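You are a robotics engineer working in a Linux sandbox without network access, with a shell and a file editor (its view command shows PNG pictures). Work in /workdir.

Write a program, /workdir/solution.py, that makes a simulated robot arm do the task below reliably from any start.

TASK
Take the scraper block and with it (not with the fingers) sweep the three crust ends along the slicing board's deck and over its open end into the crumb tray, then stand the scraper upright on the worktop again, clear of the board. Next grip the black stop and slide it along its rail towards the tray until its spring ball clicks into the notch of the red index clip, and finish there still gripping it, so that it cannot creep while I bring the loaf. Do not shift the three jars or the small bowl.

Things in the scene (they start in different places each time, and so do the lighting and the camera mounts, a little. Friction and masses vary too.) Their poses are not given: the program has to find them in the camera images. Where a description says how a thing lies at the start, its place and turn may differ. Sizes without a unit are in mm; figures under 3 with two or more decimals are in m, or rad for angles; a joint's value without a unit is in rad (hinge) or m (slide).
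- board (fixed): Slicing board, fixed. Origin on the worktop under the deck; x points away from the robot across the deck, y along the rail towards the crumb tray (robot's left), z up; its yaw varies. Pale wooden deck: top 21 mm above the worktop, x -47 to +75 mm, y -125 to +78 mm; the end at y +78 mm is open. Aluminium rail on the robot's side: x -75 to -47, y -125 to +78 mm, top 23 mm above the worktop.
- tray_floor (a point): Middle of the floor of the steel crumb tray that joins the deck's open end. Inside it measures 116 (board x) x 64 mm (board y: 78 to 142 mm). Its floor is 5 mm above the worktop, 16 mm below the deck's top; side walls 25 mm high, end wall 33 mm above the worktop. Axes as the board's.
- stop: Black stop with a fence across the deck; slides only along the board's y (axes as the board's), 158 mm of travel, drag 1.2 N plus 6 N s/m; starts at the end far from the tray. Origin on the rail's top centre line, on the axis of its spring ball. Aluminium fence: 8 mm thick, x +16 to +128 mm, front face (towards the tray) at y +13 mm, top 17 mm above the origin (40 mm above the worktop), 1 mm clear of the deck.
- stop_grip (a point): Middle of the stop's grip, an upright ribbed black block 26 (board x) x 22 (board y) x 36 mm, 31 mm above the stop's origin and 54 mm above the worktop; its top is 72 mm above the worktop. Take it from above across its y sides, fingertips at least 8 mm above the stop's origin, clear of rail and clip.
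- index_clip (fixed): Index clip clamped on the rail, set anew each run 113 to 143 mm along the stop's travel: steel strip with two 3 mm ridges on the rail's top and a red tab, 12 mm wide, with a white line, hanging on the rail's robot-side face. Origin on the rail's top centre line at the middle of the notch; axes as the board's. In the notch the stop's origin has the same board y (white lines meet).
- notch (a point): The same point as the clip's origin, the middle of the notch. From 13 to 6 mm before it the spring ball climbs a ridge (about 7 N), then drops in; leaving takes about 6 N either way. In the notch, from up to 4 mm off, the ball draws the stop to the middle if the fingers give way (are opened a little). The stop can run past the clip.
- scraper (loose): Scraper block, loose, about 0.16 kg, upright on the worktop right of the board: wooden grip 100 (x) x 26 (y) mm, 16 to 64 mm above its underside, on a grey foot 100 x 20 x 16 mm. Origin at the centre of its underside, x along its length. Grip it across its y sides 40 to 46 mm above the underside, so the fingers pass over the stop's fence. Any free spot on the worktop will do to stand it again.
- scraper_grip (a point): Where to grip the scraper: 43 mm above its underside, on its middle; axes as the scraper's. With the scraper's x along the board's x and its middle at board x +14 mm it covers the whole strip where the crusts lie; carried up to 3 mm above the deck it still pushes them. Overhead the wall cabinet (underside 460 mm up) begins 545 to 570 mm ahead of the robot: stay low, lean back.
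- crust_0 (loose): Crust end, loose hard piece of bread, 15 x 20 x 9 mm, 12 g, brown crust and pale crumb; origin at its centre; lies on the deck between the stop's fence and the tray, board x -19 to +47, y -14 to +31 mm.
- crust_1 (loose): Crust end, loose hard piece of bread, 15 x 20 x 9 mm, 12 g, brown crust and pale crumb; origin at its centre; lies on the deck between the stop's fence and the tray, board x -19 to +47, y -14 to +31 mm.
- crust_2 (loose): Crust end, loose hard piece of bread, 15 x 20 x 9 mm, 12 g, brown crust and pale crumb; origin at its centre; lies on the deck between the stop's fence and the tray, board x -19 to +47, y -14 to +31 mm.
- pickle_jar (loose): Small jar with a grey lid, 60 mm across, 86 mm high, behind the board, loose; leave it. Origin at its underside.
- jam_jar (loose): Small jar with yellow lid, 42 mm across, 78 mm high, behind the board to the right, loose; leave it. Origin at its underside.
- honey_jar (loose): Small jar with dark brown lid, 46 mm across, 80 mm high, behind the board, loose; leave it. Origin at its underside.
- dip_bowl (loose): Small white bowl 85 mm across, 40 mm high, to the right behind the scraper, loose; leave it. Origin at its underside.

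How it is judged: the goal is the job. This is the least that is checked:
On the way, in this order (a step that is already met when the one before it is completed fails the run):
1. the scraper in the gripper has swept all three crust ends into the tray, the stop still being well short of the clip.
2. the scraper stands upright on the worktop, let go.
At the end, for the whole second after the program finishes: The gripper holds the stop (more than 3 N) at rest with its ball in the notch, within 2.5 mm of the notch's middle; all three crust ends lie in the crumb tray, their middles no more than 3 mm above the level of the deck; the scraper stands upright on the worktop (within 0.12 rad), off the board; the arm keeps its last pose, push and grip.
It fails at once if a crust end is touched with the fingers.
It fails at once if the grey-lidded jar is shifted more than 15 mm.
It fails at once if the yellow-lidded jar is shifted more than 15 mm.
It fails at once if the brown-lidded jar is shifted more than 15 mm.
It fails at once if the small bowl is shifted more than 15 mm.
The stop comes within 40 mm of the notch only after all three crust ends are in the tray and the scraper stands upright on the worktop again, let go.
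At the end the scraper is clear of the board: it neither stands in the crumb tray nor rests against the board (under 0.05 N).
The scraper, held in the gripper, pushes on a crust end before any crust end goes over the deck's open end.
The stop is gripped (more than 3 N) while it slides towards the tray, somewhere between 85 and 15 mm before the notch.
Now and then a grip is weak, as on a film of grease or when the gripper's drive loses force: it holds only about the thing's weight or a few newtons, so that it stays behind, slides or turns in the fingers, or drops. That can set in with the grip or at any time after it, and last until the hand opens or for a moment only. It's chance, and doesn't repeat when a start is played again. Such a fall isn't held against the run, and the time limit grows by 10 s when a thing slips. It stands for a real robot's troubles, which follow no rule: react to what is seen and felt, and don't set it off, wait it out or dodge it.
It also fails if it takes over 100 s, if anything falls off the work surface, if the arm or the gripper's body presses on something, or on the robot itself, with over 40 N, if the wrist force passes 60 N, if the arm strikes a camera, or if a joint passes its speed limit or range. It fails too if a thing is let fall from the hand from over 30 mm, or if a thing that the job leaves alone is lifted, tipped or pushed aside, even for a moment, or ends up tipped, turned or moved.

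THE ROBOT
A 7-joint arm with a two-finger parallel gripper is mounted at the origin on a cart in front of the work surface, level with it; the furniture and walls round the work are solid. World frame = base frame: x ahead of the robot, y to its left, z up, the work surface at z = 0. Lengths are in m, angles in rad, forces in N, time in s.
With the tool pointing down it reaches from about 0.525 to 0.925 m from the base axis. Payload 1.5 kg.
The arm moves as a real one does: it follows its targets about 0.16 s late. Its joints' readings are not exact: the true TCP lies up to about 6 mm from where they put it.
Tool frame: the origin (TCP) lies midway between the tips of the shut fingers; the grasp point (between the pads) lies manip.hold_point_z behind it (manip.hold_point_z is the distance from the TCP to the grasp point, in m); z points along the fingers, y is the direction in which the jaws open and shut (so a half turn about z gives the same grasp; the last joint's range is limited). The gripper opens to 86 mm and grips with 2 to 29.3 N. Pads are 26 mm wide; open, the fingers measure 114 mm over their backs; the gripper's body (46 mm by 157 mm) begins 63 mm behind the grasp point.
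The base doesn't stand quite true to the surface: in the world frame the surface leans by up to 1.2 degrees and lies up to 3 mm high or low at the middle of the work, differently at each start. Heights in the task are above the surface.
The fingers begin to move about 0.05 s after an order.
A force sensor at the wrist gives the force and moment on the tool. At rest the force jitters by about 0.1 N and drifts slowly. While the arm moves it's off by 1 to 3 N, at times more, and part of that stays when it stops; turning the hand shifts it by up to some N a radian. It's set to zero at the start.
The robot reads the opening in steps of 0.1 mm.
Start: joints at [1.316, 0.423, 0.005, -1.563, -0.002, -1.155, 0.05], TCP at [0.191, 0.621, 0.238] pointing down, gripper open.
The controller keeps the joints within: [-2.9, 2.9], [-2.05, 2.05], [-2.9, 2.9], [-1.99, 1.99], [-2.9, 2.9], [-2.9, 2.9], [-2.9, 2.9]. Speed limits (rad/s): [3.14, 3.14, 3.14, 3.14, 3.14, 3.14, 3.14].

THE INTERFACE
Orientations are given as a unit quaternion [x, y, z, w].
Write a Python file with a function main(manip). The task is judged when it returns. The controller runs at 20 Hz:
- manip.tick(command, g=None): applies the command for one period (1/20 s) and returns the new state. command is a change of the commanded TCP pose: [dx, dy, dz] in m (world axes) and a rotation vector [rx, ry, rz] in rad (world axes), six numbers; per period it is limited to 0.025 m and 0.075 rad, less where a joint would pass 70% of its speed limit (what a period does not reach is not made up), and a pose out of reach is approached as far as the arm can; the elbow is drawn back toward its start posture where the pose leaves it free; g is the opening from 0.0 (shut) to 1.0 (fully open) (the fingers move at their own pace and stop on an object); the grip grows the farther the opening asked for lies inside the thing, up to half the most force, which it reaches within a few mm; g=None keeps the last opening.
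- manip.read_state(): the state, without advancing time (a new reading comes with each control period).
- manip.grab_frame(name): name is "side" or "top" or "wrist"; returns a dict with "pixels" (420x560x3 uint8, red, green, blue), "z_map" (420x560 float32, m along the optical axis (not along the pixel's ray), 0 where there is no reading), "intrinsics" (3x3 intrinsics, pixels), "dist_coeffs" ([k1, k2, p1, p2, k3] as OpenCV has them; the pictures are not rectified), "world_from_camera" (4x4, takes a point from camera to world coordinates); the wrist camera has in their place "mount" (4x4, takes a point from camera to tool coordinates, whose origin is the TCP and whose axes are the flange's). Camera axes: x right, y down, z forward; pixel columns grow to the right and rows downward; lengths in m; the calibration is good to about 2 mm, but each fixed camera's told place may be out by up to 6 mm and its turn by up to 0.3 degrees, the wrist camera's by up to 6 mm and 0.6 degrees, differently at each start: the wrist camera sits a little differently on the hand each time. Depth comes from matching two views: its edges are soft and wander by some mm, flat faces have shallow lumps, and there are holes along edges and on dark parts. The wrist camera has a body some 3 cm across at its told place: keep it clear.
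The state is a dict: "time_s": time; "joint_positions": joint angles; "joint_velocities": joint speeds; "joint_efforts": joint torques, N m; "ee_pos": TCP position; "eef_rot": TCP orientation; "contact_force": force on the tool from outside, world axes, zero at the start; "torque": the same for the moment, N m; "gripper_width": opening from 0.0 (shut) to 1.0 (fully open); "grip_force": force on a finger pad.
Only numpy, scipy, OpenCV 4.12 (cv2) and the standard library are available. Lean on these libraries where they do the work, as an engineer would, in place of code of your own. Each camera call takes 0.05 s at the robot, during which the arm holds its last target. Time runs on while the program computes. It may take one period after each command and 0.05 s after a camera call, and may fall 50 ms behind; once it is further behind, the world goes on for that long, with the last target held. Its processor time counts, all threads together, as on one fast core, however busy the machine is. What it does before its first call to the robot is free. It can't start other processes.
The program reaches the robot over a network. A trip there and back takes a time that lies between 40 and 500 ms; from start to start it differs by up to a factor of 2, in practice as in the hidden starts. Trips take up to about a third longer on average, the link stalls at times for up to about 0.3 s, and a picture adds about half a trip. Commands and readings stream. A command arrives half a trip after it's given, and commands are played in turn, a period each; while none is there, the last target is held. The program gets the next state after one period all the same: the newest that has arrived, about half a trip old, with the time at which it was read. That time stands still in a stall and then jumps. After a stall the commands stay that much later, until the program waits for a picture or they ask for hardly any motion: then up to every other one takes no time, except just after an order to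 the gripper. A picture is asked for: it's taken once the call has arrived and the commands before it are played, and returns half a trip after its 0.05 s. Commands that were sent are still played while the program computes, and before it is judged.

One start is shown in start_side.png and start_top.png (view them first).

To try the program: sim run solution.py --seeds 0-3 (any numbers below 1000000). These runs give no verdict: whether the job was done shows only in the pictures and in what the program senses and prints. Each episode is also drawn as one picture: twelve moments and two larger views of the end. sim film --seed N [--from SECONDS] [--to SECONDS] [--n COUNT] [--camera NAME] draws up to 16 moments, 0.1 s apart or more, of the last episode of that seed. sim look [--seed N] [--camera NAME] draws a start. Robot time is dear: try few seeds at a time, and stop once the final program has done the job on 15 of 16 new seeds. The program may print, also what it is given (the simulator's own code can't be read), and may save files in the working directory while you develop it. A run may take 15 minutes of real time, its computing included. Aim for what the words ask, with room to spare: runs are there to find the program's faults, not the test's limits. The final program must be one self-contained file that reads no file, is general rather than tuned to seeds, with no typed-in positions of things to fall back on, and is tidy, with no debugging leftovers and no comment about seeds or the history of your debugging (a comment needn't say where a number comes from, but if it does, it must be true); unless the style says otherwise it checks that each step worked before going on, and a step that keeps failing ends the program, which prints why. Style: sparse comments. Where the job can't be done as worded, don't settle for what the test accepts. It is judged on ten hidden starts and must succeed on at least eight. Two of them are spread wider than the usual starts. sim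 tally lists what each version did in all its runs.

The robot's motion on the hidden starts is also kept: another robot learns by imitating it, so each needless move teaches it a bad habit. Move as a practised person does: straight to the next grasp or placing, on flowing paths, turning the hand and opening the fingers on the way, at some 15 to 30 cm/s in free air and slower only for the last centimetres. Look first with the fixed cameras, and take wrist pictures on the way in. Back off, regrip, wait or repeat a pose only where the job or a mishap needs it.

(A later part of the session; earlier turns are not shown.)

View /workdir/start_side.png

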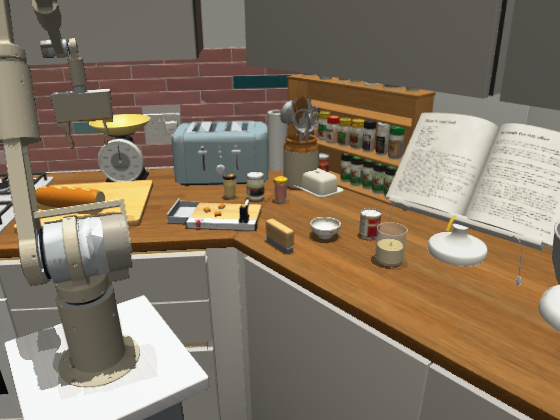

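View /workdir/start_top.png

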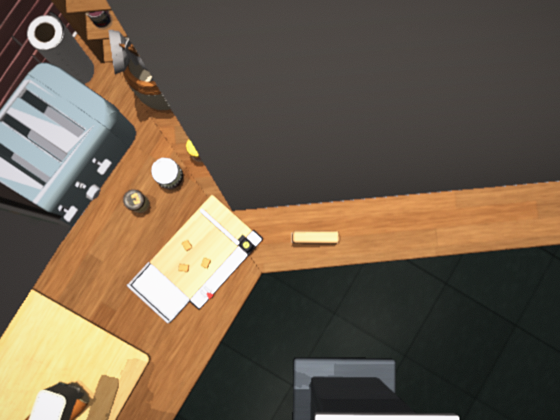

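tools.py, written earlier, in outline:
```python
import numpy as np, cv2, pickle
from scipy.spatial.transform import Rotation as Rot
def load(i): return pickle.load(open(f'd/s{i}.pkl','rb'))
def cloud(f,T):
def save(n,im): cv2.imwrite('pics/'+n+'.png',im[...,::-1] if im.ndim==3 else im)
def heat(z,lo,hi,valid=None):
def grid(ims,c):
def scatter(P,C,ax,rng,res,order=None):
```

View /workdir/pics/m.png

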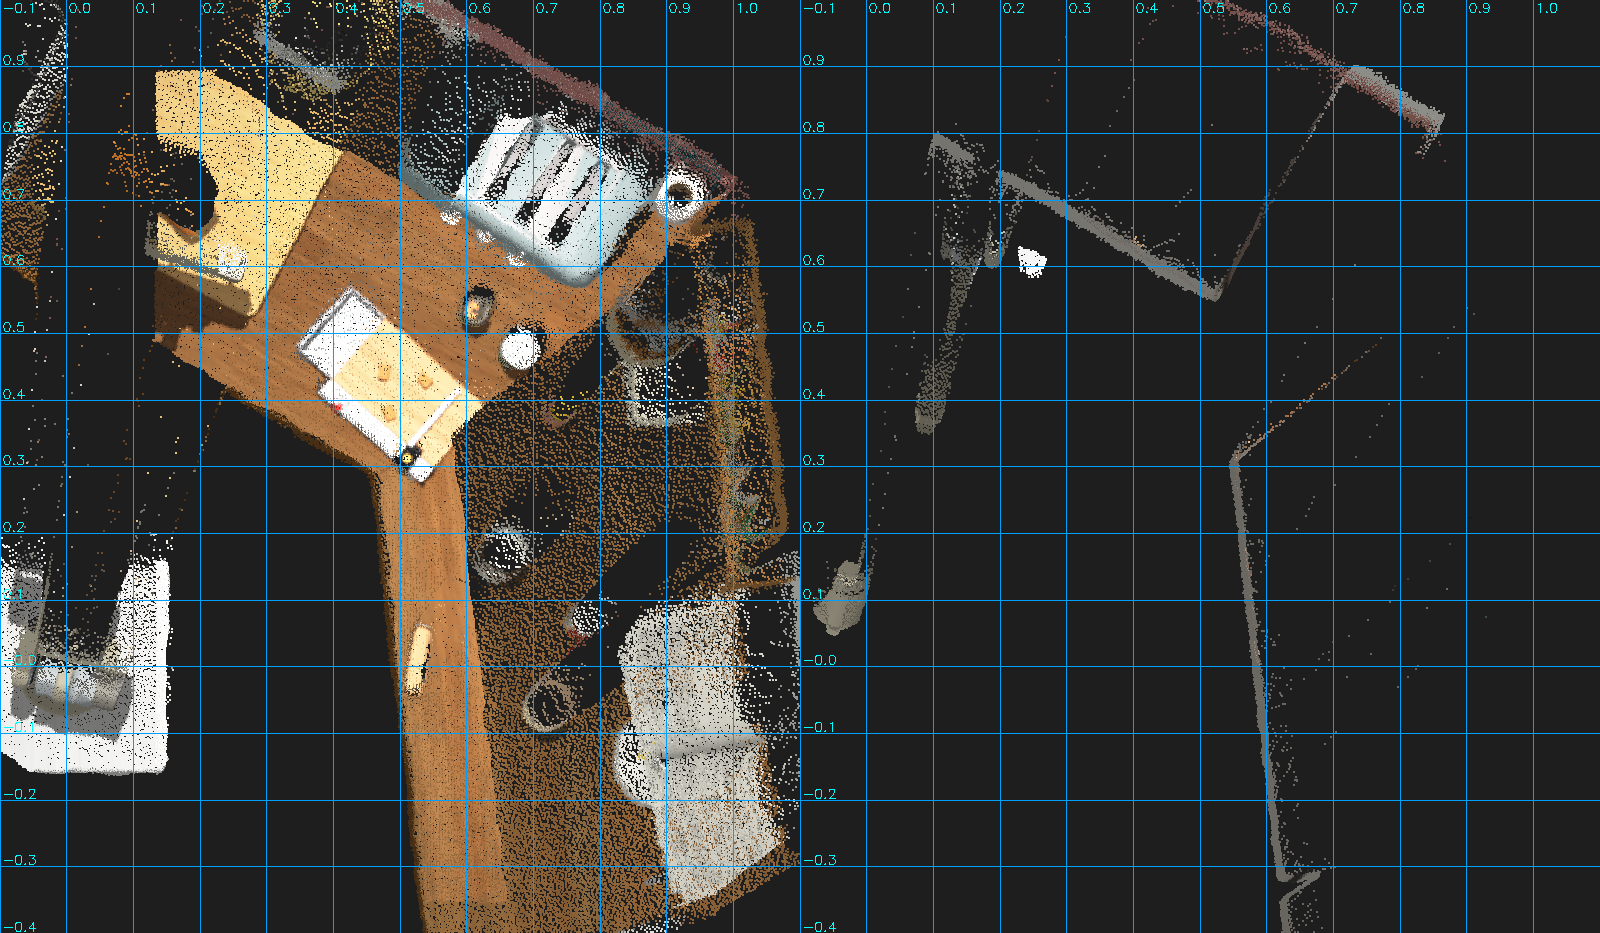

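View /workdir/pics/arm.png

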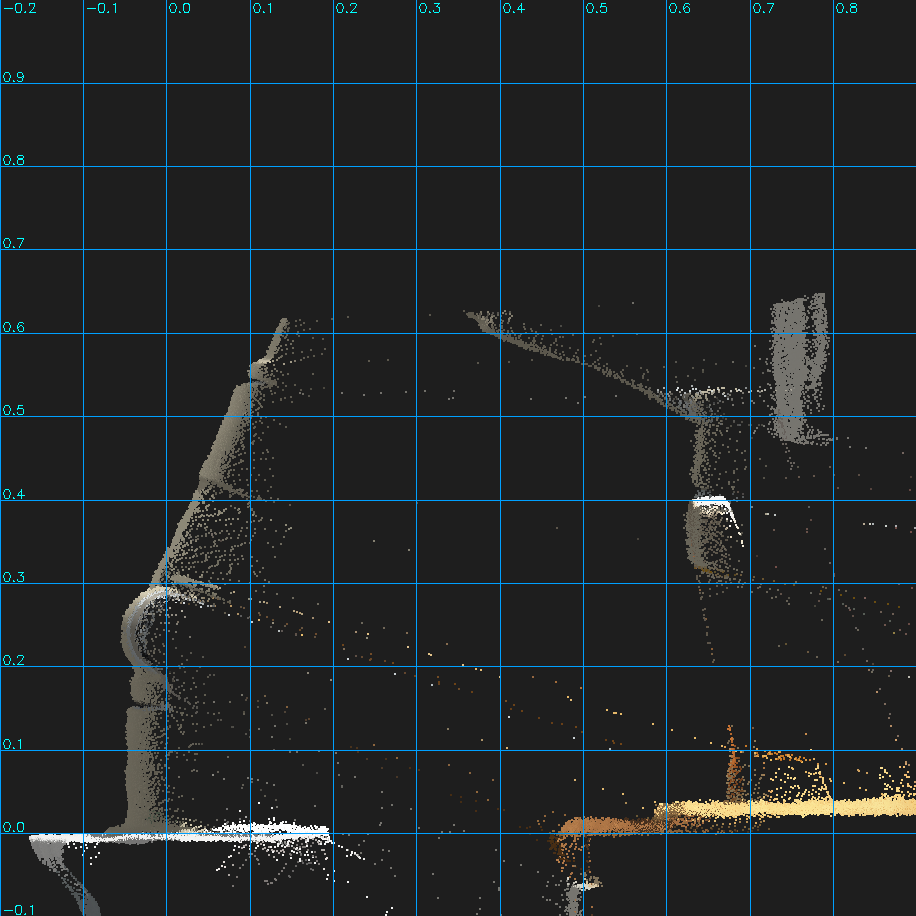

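```bash
cd /workdir; cat > coarse.py <<'E'
import numpy as np, cv2, time
from tools import *
from scipy.optimize import least_squares
def plane(P):
    r=np.hypot(P[:,0],P[:,1])
    P=P[(abs(P[:,2])<.025)&(r>.45)&(r<.85)&(P[:,0]>.15)]
    A=np.c_[P[:,:2],np.ones(len(P))]
    c=np.array([0,0,np.percentile(P[:,2],35)])
    for tol in(.012,.009,.007,.005,.005,.004,.004):
        m=abs(A@c-P[:,2])<tol
        c=np.linalg.lstsq(A[m],P[m,2],rcond=None)[0]
    return c
RES=.004;X0,Y0=.15,-.45;NX,NY=190,300
def hmap(P,c):
    h=P[:,2]-P[:,:2]@c[:2]-c[2]
    i=((P[:,0]-X0)/RES+.5).astype(int);j=((P[:,1]-Y0)/RES+.5).astype(int)
    m=(i>0)&(i<NX)&(j>0)&(j<NY)&(h>-.015)&(h<.2)
    H=np.full((NY,NX),-1,np.float32);np.maximum.at(H,(j[m],i[m]),h[m])
    return H
BOARD=[(-47,75,-125,78,0,21),(-75,-47,-125,78,0,23),(-44,72,78,142,0,5),(-46,74,142,144,0,33),(-46,-44,78,142,0,25),(72,74,78,142,0,25)]
SCR=[(-50,50,-13,13,16,64)]
def match(H,boxes,yaws,margin,sig):
    b=np.array(boxes)/1e3
    n=int((np.hypot(abs(b[:,:2]).max(),abs(b[:,2:4]).max())+margin)/RES)
    g=np.arange(-n,n+1)*RES;X,Y=np.meshgrid(g,g)
    V=(H>-.5).astype(np.float32);top=b[:,5].max();Hc=np.clip(H,0,top*1.4)*V
    best=(9e9,)
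    for a in yaws:
        x=X*np.cos(a)+Y*np.sin(a);y=-X*np.sin(a)+Y*np.cos(a)
        T=np.zeros_like(x,np.float32);M=T.copy()
        for x0,x1,y0,y1,_,z in b:
            d=np.maximum(np.maximum(x0-x,x-x1),np.maximum(y0-y,y-y1))
            T[d<0]=z;M[d<margin]=1
        T=cv2.GaussianBlur(T,(0,0),1)
        f=lambda I,K:cv2.filter2D(I,-1,K,borderType=cv2.BORDER_CONSTANT)
        E=(f(Hc*Hc-sig**2*V,M)-2*f(Hc,M*T)+f(V,M*T*T))/M.sum()/sig**2
        k=np.unravel_index(E.argmin(),E.shape)
        if E[k]<best[0]:best=(E[k],X0+k[1]*RES,Y0+k[0]*RES,a)
    return best
if __name__=='__main__':
  ims=[]
  for i in range(10):
    d=load(i);Ps=[]
    for n in('top','side'):
        f=d[n];Ps.append(cloud(f,f['world_from_camera'])[f['z_map']>0])
    t=time.process_time()
    cs=[plane(P[::5]) for P in Ps]
    H=hmap(Ps[0],cs[0]);H2=hmap(Ps[1],cs[1])
    Hm=np.where(H>-.5,H,H2)
    b=match(H,BOARD,np.radians(np.arange(0,100,4)),.02,.012)
    s=match(Hm,SCR,np.radians(np.arange(0,180,6)),.02,.03)
    print(i,[(np.degrees(c[:2]).round(2),round(1e3*(c@[.5,.3,1]),1)) for c in cs],np.round(b[:3],3),round(np.degrees(b[3])),np.round(s[:3],3),round(np.degrees(s[3])),'r',np.hypot(*s[1:3]).round(3),round(time.process_time()-t,2))
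    ims.append(heat(Hm,-.01,.09,Hm>-.5))
  save('h',cv2.resize(grid(ims,5),None,fx=1.7,fy=1.7))
E
python3 coarse.py
```

View /workdir/pics/h.png

```text
0 [(array([-0.07,  0.72]), np.float64(6.6)), (array([-0.3 ,  0.85]), np.float64(-1.2))] [-0.606  0.482  0.418] 48 [-0.819  0.522  0.01 ] 84 r 0.522 0.44
1 [(array([-1.21,  0.11]), np.float64(1.0)), (array([-1.12, -0.06]), np.float64(0.0))] [-0.604  0.434  0.41 ] 64 [-0.821  0.518 -0.014] 96 r 0.518 0.44
2 [(array([0.39, 1.01]), np.float64(2.4)), (array([0.63, 1.11]), np.float64(4.4))] [-0.625  0.494  0.414] 48 [-0.9    0.546  0.046] 114 r 0.548 0.43
3 [(array([0.91, 0.08]), np.float64(0.8)), (array([1.5 , 0.15]), np.float64(-9.1))] [-0.611  0.474  0.406] 60 [-0.925  0.546  0.09 ] 90 r 0.553 0.43
4 [(array([-0.74, -0.1 ]), np.float64(1.9)), (array([-0.73,  0.01]), np.float64(3.6))] [-0.65   0.474  0.422] 48 [-0.887  0.51   0.094] 90 r 0.519 0.41
5 [(array([-0.21,  0.99]), np.float64(-5.3)), (array([0.12, 1.18]), np.float64(3.4))] [-0.656  0.49   0.438] 52 [-0.808  0.49   0.186] 96 r 0.524 0.45
6 [(array([-0.84,  0.07]), np.float64(5.2)), (array([-0.54,  0.31]), np.float64(8.6))] [-0.653  0.47   0.406] 56 [-0.918  0.53  -0.034] 90 r 0.531 0.42
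7 [(array([0.65, 0.98]), np.float64(2.8)), (array([0.48, 1.  ]), np.float64(3.3))] [-0.627  0.49   0.402] 52 [-0.913  0.522  0.15 ] 102 r 0.543 0.4
8 [(array([-0.46, -0.02]), np.float64(3.1)), (array([-0.45, -0.21]), np.float64(-1.5))] [-0.576  0.486  0.466] 60 [-0.931  0.522  0.178] 108 r 0.552 0.41
9 [(array([-0.54, -0.4 ]), np.float64(-5.0)), (array([-0.89, -0.07]), np.float64(-2.9))] [-0.494  0.518  0.358] 60 [-0.939  0.53   0.154] 114 r 0.552 0.42
```

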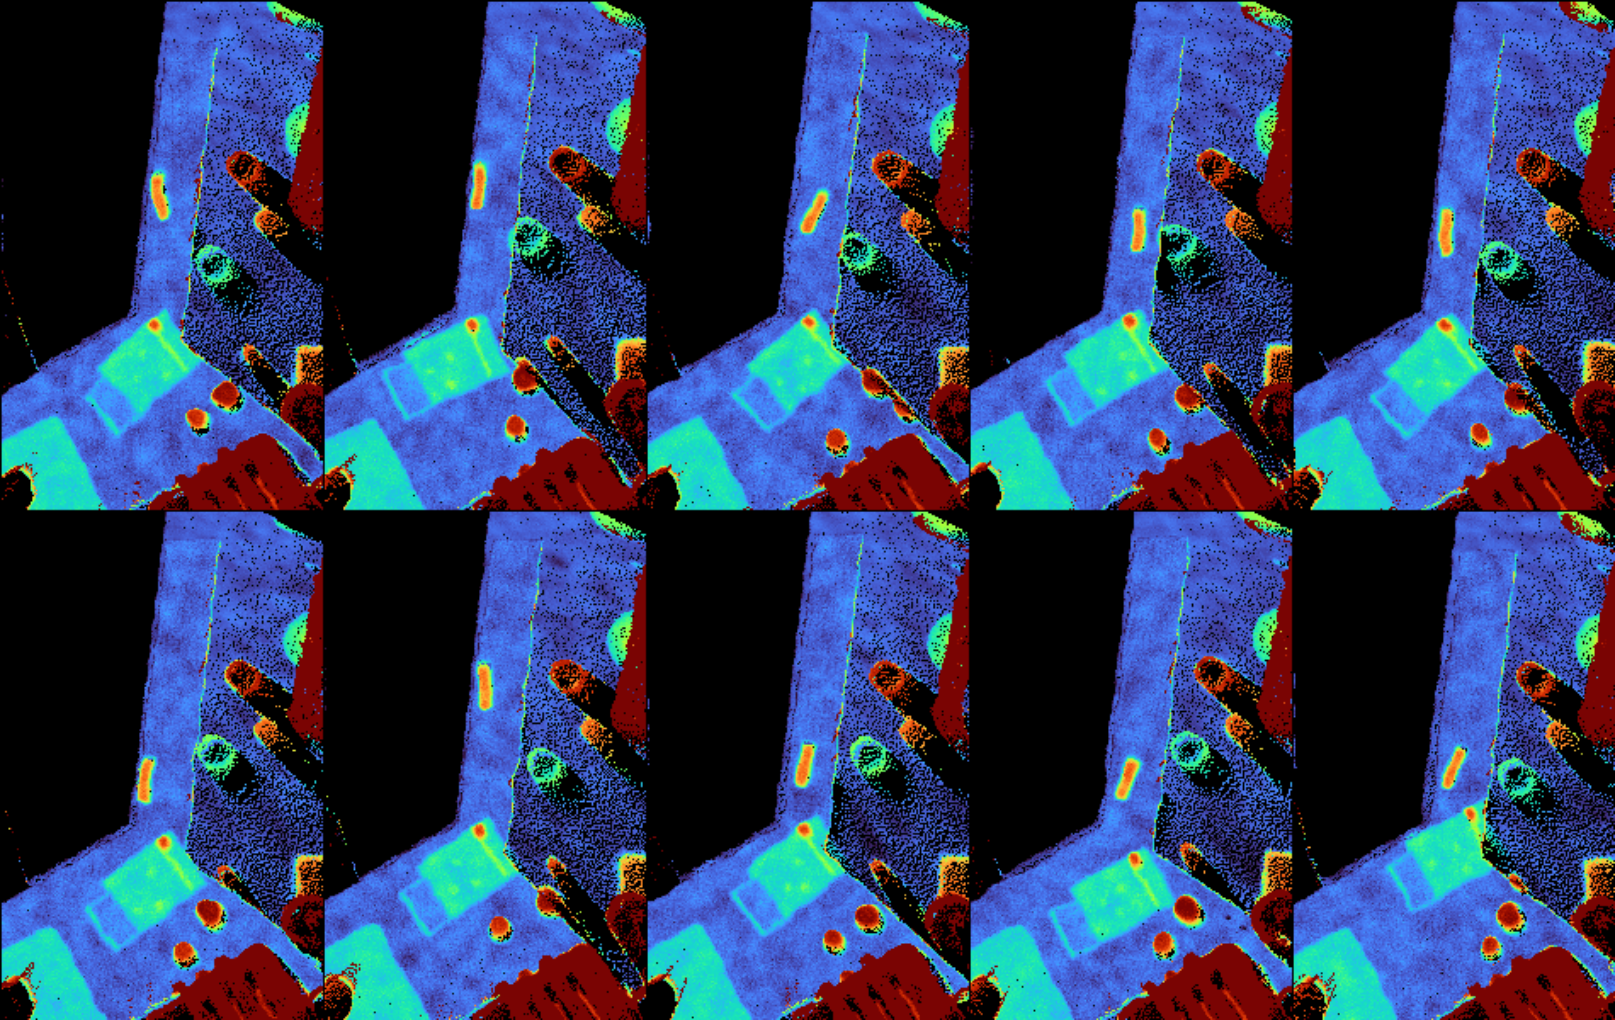

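```bash
cd /workdir; cat > explore.py <<'E'
import numpy as np, pickle
from scipy.spatial.transform import Rotation as Rot
def down(yaw): return Rot.from_euler('z',yaw,degrees=True)*Rot.from_euler('x',np.pi)
def main(manip):
    log=[];pics={}
    s=manip.read_state();cur=[s['ee_pos'].copy(),Rot.from_quat(s['eef_rot'])]
    def go(p,R,T,g=None,hold=0):
        p0,R0=cur;n=int(T*20);rv=(R*R0.inv()).as_rotvec();p=np.array(p)
        for i in range(1,n+1+hold):
            u=min(i/n,1);u=u**3*(10-15*u+6*u*u)
            pp=p0+(p-p0)*u;RR=Rot.from_rotvec(rv*u)*R0
            s=manip.tick(np.r_[pp-cur[0],(RR*cur[1].inv()).as_rotvec()],g);cur[:]=pp,RR
            log.append((s,pp,RR.as_quat(),g))
    def pic(k,names=('wrist',)):
        for n in names:
            a=manip.read_state();f=manip.grab_frame(n);pics[k+'_'+n]=(f,a,manip.read_state())
    def B(x,y,z):
        a=np.radians(64);return [.434+x*np.cos(a)-y*np.sin(a),.410+x*np.sin(a)+y*np.cos(a),z]
    pic('start')
    go(B(14,0,0)[:0]+B(.014,0,.15),down(64),1.5,hold=8);pic('board')
    go([.525,-.014,.12],down(96),2.2,.65,hold=10);pic('scr',('wrist','side','top'))
    go([.50,-.014,.085],down(96),.8,.65,hold=10);pic('scr2')
    go([.53,.1,.12],down(80),1,.3,hold=2)
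    go(B(.014,-.052,.10),down(64),1.5,.3,hold=10);pic('deck',('wrist','side'))
    go(B(-.061,-.09,.115),down(64),.8,.55,hold=10);pic('stop')
    go(B(-.061,-.09,.115),down(64),.2,0,hold=14);pic('shut',('wrist','side'))
    go(B(-.061,-.09,.115),down(64),.2,1,hold=14);pic('open',('wrist','side'))
    pickle.dump((log,pics),open('d/ex.pkl','wb'))
E
sim run explore.py --seeds 1-1; ls pics
```

```text
seed 1: ran (16.33 s, 0.05 s of it while the program computed)
  peaks (forces smoothed over 0.04 s; joint_speed as a share of its limit): {'wrist_N': 0.76, 'joint_speed': 0.4}
seed 1 drawn, picture: /workdir/pics/film_11_1.png
1 run
arm.png
film_11_1.png
h.png
look_1.png
look_2.png
look_3.png
look_4.png
m.png
tops.png
z.png
```

View /workdir/pics/film_11_1.png

```bash
cd /workdir; python3 - <<'E'
from tools import *
np.set_printoptions(precision=4,suppress=True,linewidth=200)
log,pics=pickle.load(open('d/ex.pkl','rb'))
ks=[k for k in pics if 'wrist' in k];print(ks)
save('w',grid([pics[k][0]['pixels'] for k in ks]+[pics['scr_side'][0]['pixels']],3))
save('wz',grid([heat(pics[k][0]['z_map'],.08,.32,pics[k][0]['z_map']>0) for k in ks],3))
for s,p,q,g in log[::4]:
    print('%.2f'%s['time_s'],p,(1e3*(s['ee_pos']-p)).round(1),np.degrees((Rot.from_quat(s['eef_rot'])*Rot.from_quat(q).inv()).as_rotvec()).round(2),s['joint_positions'].round(3),s['contact_force'].round(1),round(s['gripper_width'],3))
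for k,(f,a,b) in pics.items():print(k,a['time_s'],b['time_s'],list(f))
E
```

View /workdir/pics/w.png

View /workdir/pics/wz.png

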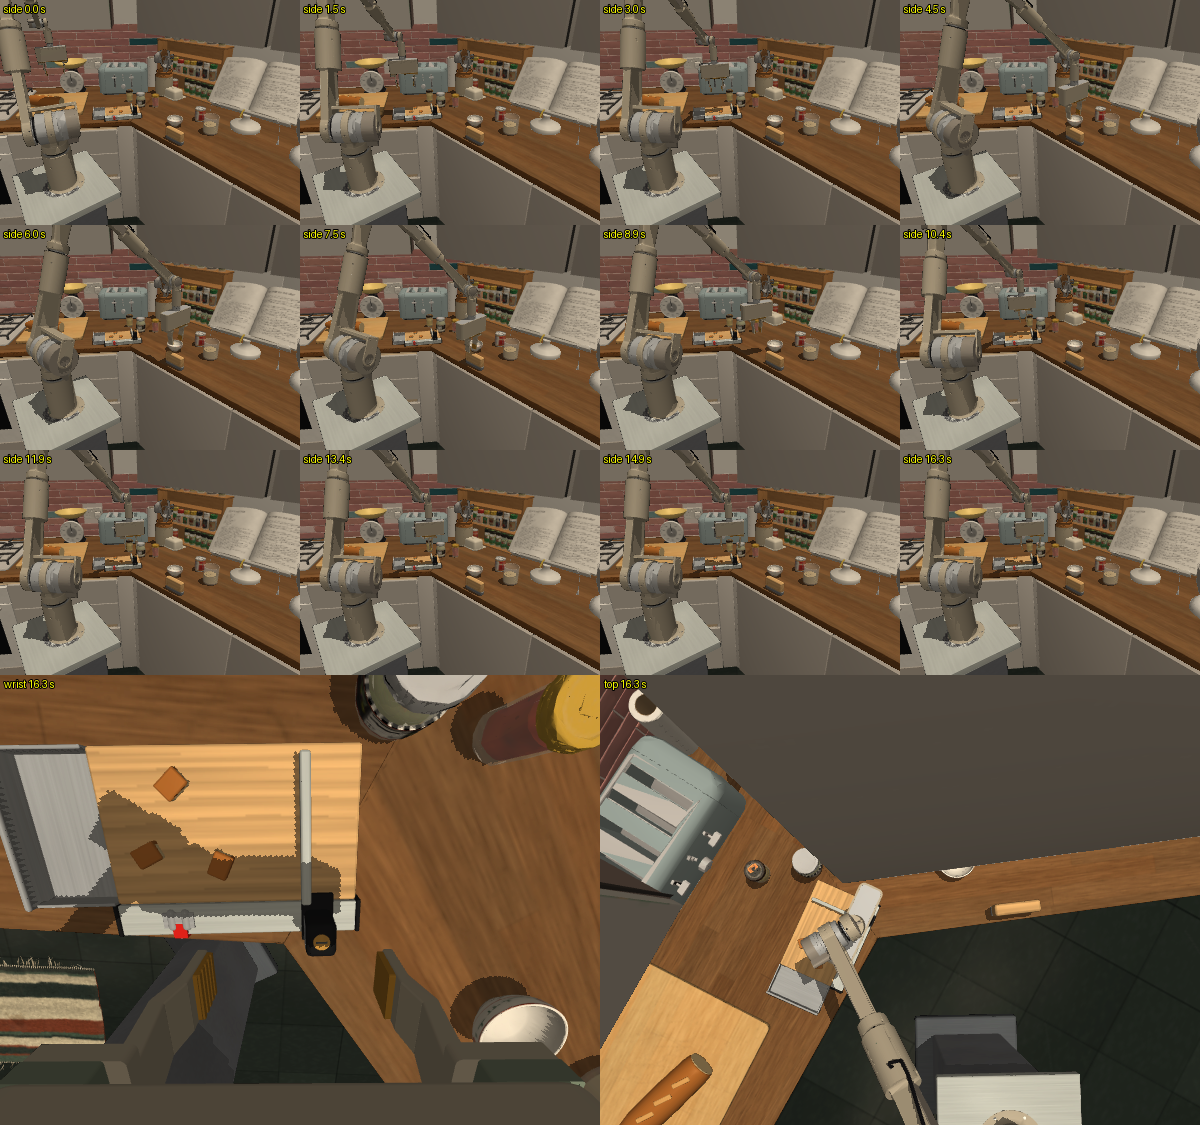

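```text
['start_wrist', 'board_wrist', 'scr_wrist', 'scr2_wrist', 'deck_wrist', 'stop_wrist', 'shut_wrist', 'open_wrist']
0.21 [0.1912 0.6206 0.2374] [-0.1  0.1  0. ] [-0.  0.  0.] [ 1.316  0.424  0.005 -1.565 -0.002 -1.155  0.05 ] [-0.  0. -0.] 1.0
0.41 [0.1999 0.6136 0.2343] [-8.8  7.   3.6] [ 0.04 -0.01  0.32] [ 1.316  0.423  0.005 -1.565 -0.002 -1.155  0.05 ] [0.1 0.  0.1] 1.0
0.61 [0.2317 0.5883 0.2231] [-37.7  30.7  14.3] [ 0.23 -0.02  1.57] [ 1.311  0.42   0.005 -1.569 -0.001 -1.15   0.042] [-0.8  1.2 -0.2] 1.0
0.81 [0.2848 0.5461 0.2045] [-65.3  52.8  23.8] [ 0.16 -0.01  2.52] [ 1.277  0.411 -0.012 -1.605  0.006 -1.124  0.005] [-0.4  0.   0.6] 1.0
0.99 [0.3464 0.4971 0.1829] [-83.   67.4  30.4] [ 0.1  -0.03  3.07] [ 1.214  0.403 -0.039 -1.654  0.018 -1.084 -0.059] [-0.3 -0.6  0.8] 1.0
1.21 [0.3995 0.4549 0.1643] [-71.5  58.5  29.2] [ 0.27 -0.15  2.59] [ 1.112  0.402 -0.075 -1.705  0.034 -1.031 -0.162] [ 0.   0.5 -2. ] 1.0
1.41 [0.4313 0.4296 0.1531] [-46.5  38.3  22.1] [ 0.35 -0.26  1.59] [ 1.013  0.419 -0.101 -1.727  0.049 -0.99  -0.256] [ 1.4  0.3 -0.3] 1.0
1.60 [0.44   0.4227 0.15  ] [-18.1  14.9  12. ] [ 0.31 -0.28  0.49] [ 0.942  0.439 -0.113 -1.731  0.058 -0.967 -0.318] [-1.   1.8 -1.6] 1.0
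1.81 [0.4401 0.4226 0.15  ] [-2.1  0.7  3.1] [ 0.11 -0.11 -0.08] [ 0.908  0.454 -0.114 -1.731  0.061 -0.958 -0.346] [-0.6  0.4  0.5] 1.0
2.01 [0.4401 0.4226 0.15  ] [ 0.8 -2.   1.3] [ 0.05 -0.06 -0.29] [ 0.901  0.457 -0.113 -1.731  0.061 -0.956 -0.348] [-0.3 -0.3 -0.1] 1.0
2.44 [0.4404 0.4213 0.1499] [-0.3  1.4  0.8] [ 0.07 -0.02 -0.08] [ 0.894  0.457 -0.101 -1.731  0.055 -0.955 -0.346] [-0.5 -0.1  0. ] 1.0
2.64 [0.4428 0.4089 0.1491] [-2.1 13.7  1.5] [ 0.09 -0.04 -0.99] [ 0.891  0.457 -0.099 -1.731  0.054 -0.955 -0.346] [-0.3  0.1  0.2] 0.716
2.84 [0.4489 0.3774 0.1469] [-5.8 37.4  2.1] [ 0.06 -0.02 -2.57] [ 0.878  0.453 -0.096 -1.741  0.052 -0.949 -0.369] [ 0.1 -0.1 -0. ] 0.651
3.04 [0.4589 0.326  0.1434] [-11.8  64.7   4.6] [ 0.1  -0.01 -4.52] [ 0.845  0.432 -0.095 -1.775  0.051 -0.935 -0.433] [-0.7 -1.  -0.6] 0.65
3.23 [0.4719 0.2594 0.1388] [-17.7  91.7   6.3] [ 0.17  0.05 -6.03] [ 0.788  0.404 -0.095 -1.826  0.051 -0.913 -0.551] [ 0.7  1.1 -1.9] 0.65
3.44 [0.4862 0.1857 0.1337] [-19.4 102.8   7.1] [ 0.13  0.03 -6.56] [ 0.696  0.37  -0.106 -1.888  0.052 -0.885 -0.741] [ 1.1 -0.4  2.9] 0.65
3.62 [0.5    0.1144 0.1288] [-20.5 111.6   7.8] [ 0.13  0.04 -7.27] [ 0.604  0.35  -0.126 -1.932  0.06  -0.863 -0.938] [ 0.9 -0.1 -2.2] 0.65
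3.84 [0.5117 0.0546 0.1247] [-15.7  89.5   6.5] [ 0.14  0.04 -5.76] [ 0.481  0.343 -0.165 -1.961  0.077 -0.843 -1.212] [ 0.1  1.7 -1.3] 0.65
4.03 [0.5198 0.0128 0.1218] [-11.6  71.7   7.9] [ 0.25 -0.23 -4.55] [ 0.379  0.344 -0.183 -1.966  0.087 -0.834 -1.414] [-1.1  1.6 -0.8] 0.65
4.24 [ 0.524  -0.0086  0.1204] [-8.9 39.   4. ] [ 0.19  0.07 -2.32] [ 0.276  0.357 -0.187 -1.963  0.093 -0.83  -1.591] [ 0.8 -0.  -0.9] 0.65
4.43 [ 0.525 -0.014  0.12 ] [-4.6 16.2  2.4] [ 0.19  0.06 -0.7 ] [ 0.22   0.367 -0.188 -1.954  0.095 -0.83  -1.683] [0.9 0.4 0.7] 0.65
4.64 [ 0.525 -0.014  0.12 ] [-1.2  3.9  1.5] [0.18 0.01 0.04] [ 0.197  0.374 -0.19  -1.946  0.098 -0.83  -1.722] [1.6 0.7 0.2] 0.65
4.83 [ 0.525 -0.014  0.12 ] [-0.1  1.6  1.2] [ 0.14 -0.    0.1 ] [ 0.195  0.377 -0.192 -1.943  0.099 -0.83  -1.728] [0.8 1.2 0.1] 0.65
5.70 [ 0.5249 -0.014   0.1199] [0.4 0.5 1.2] [ 0.12 -0.01 -0.01] [ 0.195  0.378 -0.194 -1.942  0.1   -0.83  -1.729] [0.8 1.2 0.1] 0.65
5.91 [ 0.5205 -0.014   0.1137] [4.8 0.5 7.4] [ 0.12 -0.01 -0.01] [ 0.195  0.378 -0.194 -1.942  0.1   -0.83  -1.729] [0.8 1.2 0.1] 0.65
6.11 [ 0.5096 -0.014   0.0984] [16.2 -0.9 21. ] [ 0.13 -0.3  -0.16] [ 0.196  0.38  -0.199 -1.945  0.104 -0.821 -1.732] [1.1 1.8 0.5] 0.65
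6.31 [ 0.5012 -0.014   0.0867] [13.7 -0.4 18.9] [ 0.19 -0.1  -0.13] [ 0.229  0.394 -0.237 -1.97   0.132 -0.79  -1.756] [ 1.   1.  -0.5] 0.65
6.51 [ 0.5   -0.014  0.085] [ 4.2 -0.1  6.3] [ 0.17  0.07 -0.1 ] [ 0.314  0.428 -0.337 -1.985  0.205 -0.762 -1.818] [ 1.   0.6 -0.2] 0.65
6.68 [ 0.5   -0.014  0.085] [0.8 0.  1.5] [ 0.07  0.07 -0.05] [ 0.356  0.446 -0.387 -1.987  0.242 -0.754 -1.849] [0.5 0.6 0. ] 0.65
6.91 [ 0.5   -0.014  0.085] [0.6 0.4 1.3] [ 0.13 -0.02 -0.02] [ 0.361  0.447 -0.394 -1.987  0.248 -0.753 -1.855] [0.8 1.  0.1] 0.65
7.32 [ 0.5008 -0.011   0.0859] [-0.5 -2.5  0.3] [ 0.13 -0.01  0.42] [ 0.362  0.447 -0.394 -1.988  0.249 -0.753 -1.855] [0.9 0.9 0.2] 0.65
7.53 [0.5071 0.0128 0.0932] [ -6.7 -24.7  -6.9] [ 0.09 -0.02  3.46] [ 0.367  0.447 -0.396 -1.988  0.249 -0.753 -1.847] [ 0.8  0.4 -0.1] 0.355
7.72 [0.5178 0.0536 0.1058] [-16.3 -50.8 -16.2] [0.1  0.28 6.83] [ 0.402  0.448 -0.404 -1.979  0.25  -0.767 -1.777] [ 0.8 -0.3  0.4] 0.301
7.92 [0.5269 0.0882 0.1164] [-15.5 -49.9 -16. ] [0.09 0.24 6.82] [ 0.48   0.452 -0.42  -1.945  0.254 -0.8   -1.625] [ 0.2 -0.7  1.5] 0.3
8.12 [0.53   0.0999 0.12  ] [ -8.2 -23.   -7.9] [0.1  0.17 3.41] [ 0.558  0.46  -0.435 -1.903  0.258 -0.835 -1.469] [1.4 0.7 0. ] 0.3
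8.33 [0.53   0.1001 0.12  ] [-2.8 -2.4 -1.7] [0.09 0.15 0.68] [ 0.597  0.467 -0.443 -1.878  0.261 -0.856 -1.386] [-0.3  0.4  0.1] 0.3
8.53 [0.5285 0.1106 0.1193] [  0.6 -10.8   0.9] [0.08 0.06 0.59] [ 0.601  0.468 -0.445 -1.872  0.261 -0.86  -1.371] [ 0.   0.2 -0. ] 0.3
8.72 [0.523  0.1489 0.1167] [  6.2 -44.6   3.8] [0.09 0.   2.19] [ 0.61   0.469 -0.446 -1.87   0.262 -0.86  -1.355] [ 0.2 -0.5 -0.4] 0.3
8.93 [0.5138 0.2129 0.1125] [ 11.6 -81.3   6.5] [0.08 0.04 4.05] [ 0.659  0.475 -0.446 -1.865  0.265 -0.86  -1.28 ] [-1.3  0.  -1.1] 0.3
9.13 [0.5031 0.2869 0.1075] [ 15.4 -99.7   8.1] [ 0.04 -0.09  4.87] [ 0.756  0.495 -0.446 -1.845  0.274 -0.86  -1.13 ] [-0.7  0.1  1.1] 0.3
9.33 [0.4939 0.3509 0.1033] [ 15.9 -94.7   8.4] [-0.05 -0.21  4.37] [ 0.864  0.531 -0.443 -1.801  0.284 -0.87  -0.949] [-0.6 -1.1  0.6] 0.3
9.53 [0.4884 0.3891 0.1007] [ 11.7 -63.7   6.3] [-0.04 -0.24  2.93] [ 0.949  0.573 -0.425 -1.741  0.289 -0.886 -0.777] [-1.4  0.6 -0.5] 0.3
9.73 [0.4869 0.3997 0.1   ] [  5.6 -25.2   3.4] [ 0.07 -0.21  0.97] [ 0.993  0.604 -0.399 -1.691  0.284 -0.9   -0.653] [ 0.5 -0.1  0.3] 0.3
9.93 [0.4869 0.3998 0.1   ] [ 1.8 -4.4  1.9] [ 0.04 -0.19  0.02] [ 1.     0.613 -0.371 -1.67   0.266 -0.906 -0.592] [-0.1  0.  -0.2] 0.3
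10.13 [0.4869 0.3998 0.1   ] [-0.4  0.3 -1.1] [-0.15  0.08  0.05] [ 0.987  0.613 -0.342 -1.669  0.247 -0.906 -0.57 ] [-0.1 -0.2  0.1] 0.3
10.78 [0.4869 0.3996 0.1   ] [0.4 0.8 1.1] [ 0.11 -0.06 -0.01] [ 0.952  0.595 -0.294 -1.677  0.21  -0.899 -0.542] [-0.3  0.1 -0.2] 0.3
10.98 [0.4871 0.3847 0.1027] [ 0.1 15.6 -1.6] [ 0.09 -0.07  0.01] [ 0.951  0.594 -0.292 -1.678  0.208 -0.898 -0.541] [-0.2 -0.2  0.2] 0.392
11.18 [0.4877 0.348  0.1092] [-0.7 44.9 -7. ] [ 0.12 -0.05 -0.02] [ 0.934  0.582 -0.279 -1.692  0.197 -0.894 -0.541] [-0.8  0.7  0.4] 0.547
11.38 [0.4881 0.3198 0.1143] [-0.4 43.1 -6.5] [ 0.1  -0.04 -0.02] [ 0.898  0.546 -0.275 -1.735  0.184 -0.884 -0.572] [-0.6 -0.4  0.6] 0.55
11.59 [0.4882 0.3157 0.115 ] [-0.7 14.2 -1.1] [0.17 0.01 0.03] [ 0.859  0.507 -0.275 -1.781  0.176 -0.876 -0.613] [-1.8 -0.2 -0.1] 0.55
11.78 [0.4882 0.3157 0.115 ] [-0.1  2.4  0.9] [ 0.15 -0.03  0.01] [ 0.845  0.494 -0.275 -1.795  0.171 -0.873 -0.626] [ 0.1 -0.  -0.3] 0.55
11.99 [0.4882 0.3157 0.115 ] [ 1.2 -0.8  1.3] [ 0.04 -0.12 -0.08] [ 0.84   0.493 -0.275 -1.797  0.168 -0.872 -0.627] [ 0.1 -0.8  0. ] 0.55
12.42 [0.4882 0.3157 0.115 ] [0.3 0.4 1.1] [ 0.1  -0.06  0.01] [ 0.834  0.49  -0.264 -1.799  0.162 -0.872 -0.622] [-0.4 -0.4  0.2] 0.55
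12.62 [0.4882 0.3157 0.115 ] [0.3 0.5 1.1] [ 0.1  -0.06  0.  ] [ 0.832  0.49  -0.262 -1.799  0.161 -0.872 -0.621] [-0.3 -0.2  0.2] 0.278
12.82 [0.4882 0.3157 0.115 ] [0.3 0.5 1.1] [ 0.1  -0.06 -0.  ] [ 0.829  0.488 -0.257 -1.8    0.158 -0.871 -0.618] [-0.5 -0.1  0.2] 0.009
13.03 [0.4882 0.3157 0.115 ] [0.3 0.5 1.1] [ 0.1  -0.06 -0.  ] [ 0.825  0.487 -0.253 -1.801  0.155 -0.871 -0.616] [-0.5 -0.1  0.2] 0.005
13.66 [0.4882 0.3157 0.115 ] [0.3 0.5 1.1] [ 0.1  -0.06 -0.  ] [ 0.819  0.485 -0.244 -1.802  0.149 -0.87  -0.611] [-0.4 -0.2  0.1] 0.005
13.86 [0.4882 0.3157 0.115 ] [0.2 0.5 1. ] [ 0.1  -0.05  0.  ] [ 0.819  0.485 -0.244 -1.802  0.149 -0.87  -0.611] [-0.3 -0.1 -0.1] 0.097
14.06 [0.4882 0.3157 0.115 ] [0.3 0.5 1.1] [ 0.11 -0.06 -0.  ] [ 0.816  0.484 -0.24  -1.803  0.147 -0.87  -0.609] [-0.3 -0.2  0. ] 0.469
14.26 [0.4882 0.3157 0.115 ] [0.3 0.5 1.1] [ 0.11 -0.06 -0.  ] [ 0.813  0.483 -0.236 -1.803  0.144 -0.87  -0.607] [-0.4 -0.3  0.2] 0.856
14.46 [0.4882 0.3157 0.115 ] [0.3 0.5 1.1] [ 0.11 -0.06 -0.  ] [ 0.81   0.483 -0.233 -1.804  0.142 -0.869 -0.605] [-0.4 -0.1 -0. ] 0.998
start_wrist 0.0 0.15 ['pixels', 'z_map', 'intrinsics', 'dist_coeffs', 'mount']
board_wrist 2.0583 2.2917 ['pixels', 'z_map', 'intrinsics', 'dist_coeffs', 'mount']
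scr_wrist 4.9917 5.2333 ['pixels', 'z_map', 'intrinsics', 'dist_coeffs', 'mount']
scr_side 5.2333 5.4417 ['pixels', 'z_map', 'intrinsics', 'dist_coeffs', 'world_from_camera']
scr_top 5.4417 5.6417 ['pixels', 'z_map', 'intrinsics', 'dist_coeffs', 'world_from_camera']
scr2_wrist 6.95 7.175 ['pixels', 'z_map', 'intrinsics', 'dist_coeffs', 'mount']
deck_wrist 10.275 10.525 ['pixels', 'z_map', 'intrinsics', 'dist_coeffs', 'mount']
deck_side 10.525 10.7417 ['pixels', 'z_map', 'intrinsics', 'dist_coeffs', 'world_from_camera']
stop_wrist 12.0333 12.2667 ['pixels', 'z_map', 'intrinsics', 'dist_coeffs', 'mount']
shut_wrist 13.175 13.3917 ['pixels', 'z_map', 'intrinsics', 'dist_coeffs', 'mount']
shut_side 13.3917 13.6083 ['pixels', 'z_map', 'intrinsics', 'dist_coeffs', 'world_from_camera']
open_wrist 14.5083 14.725 ['pixels', 'z_map', 'intrinsics', 'dist_coeffs', 'mount']
open_side 14.725 14.9167 ['pixels', 'z_map', 'intrinsics', 'dist_coeffs', 'world_from_camera']
```

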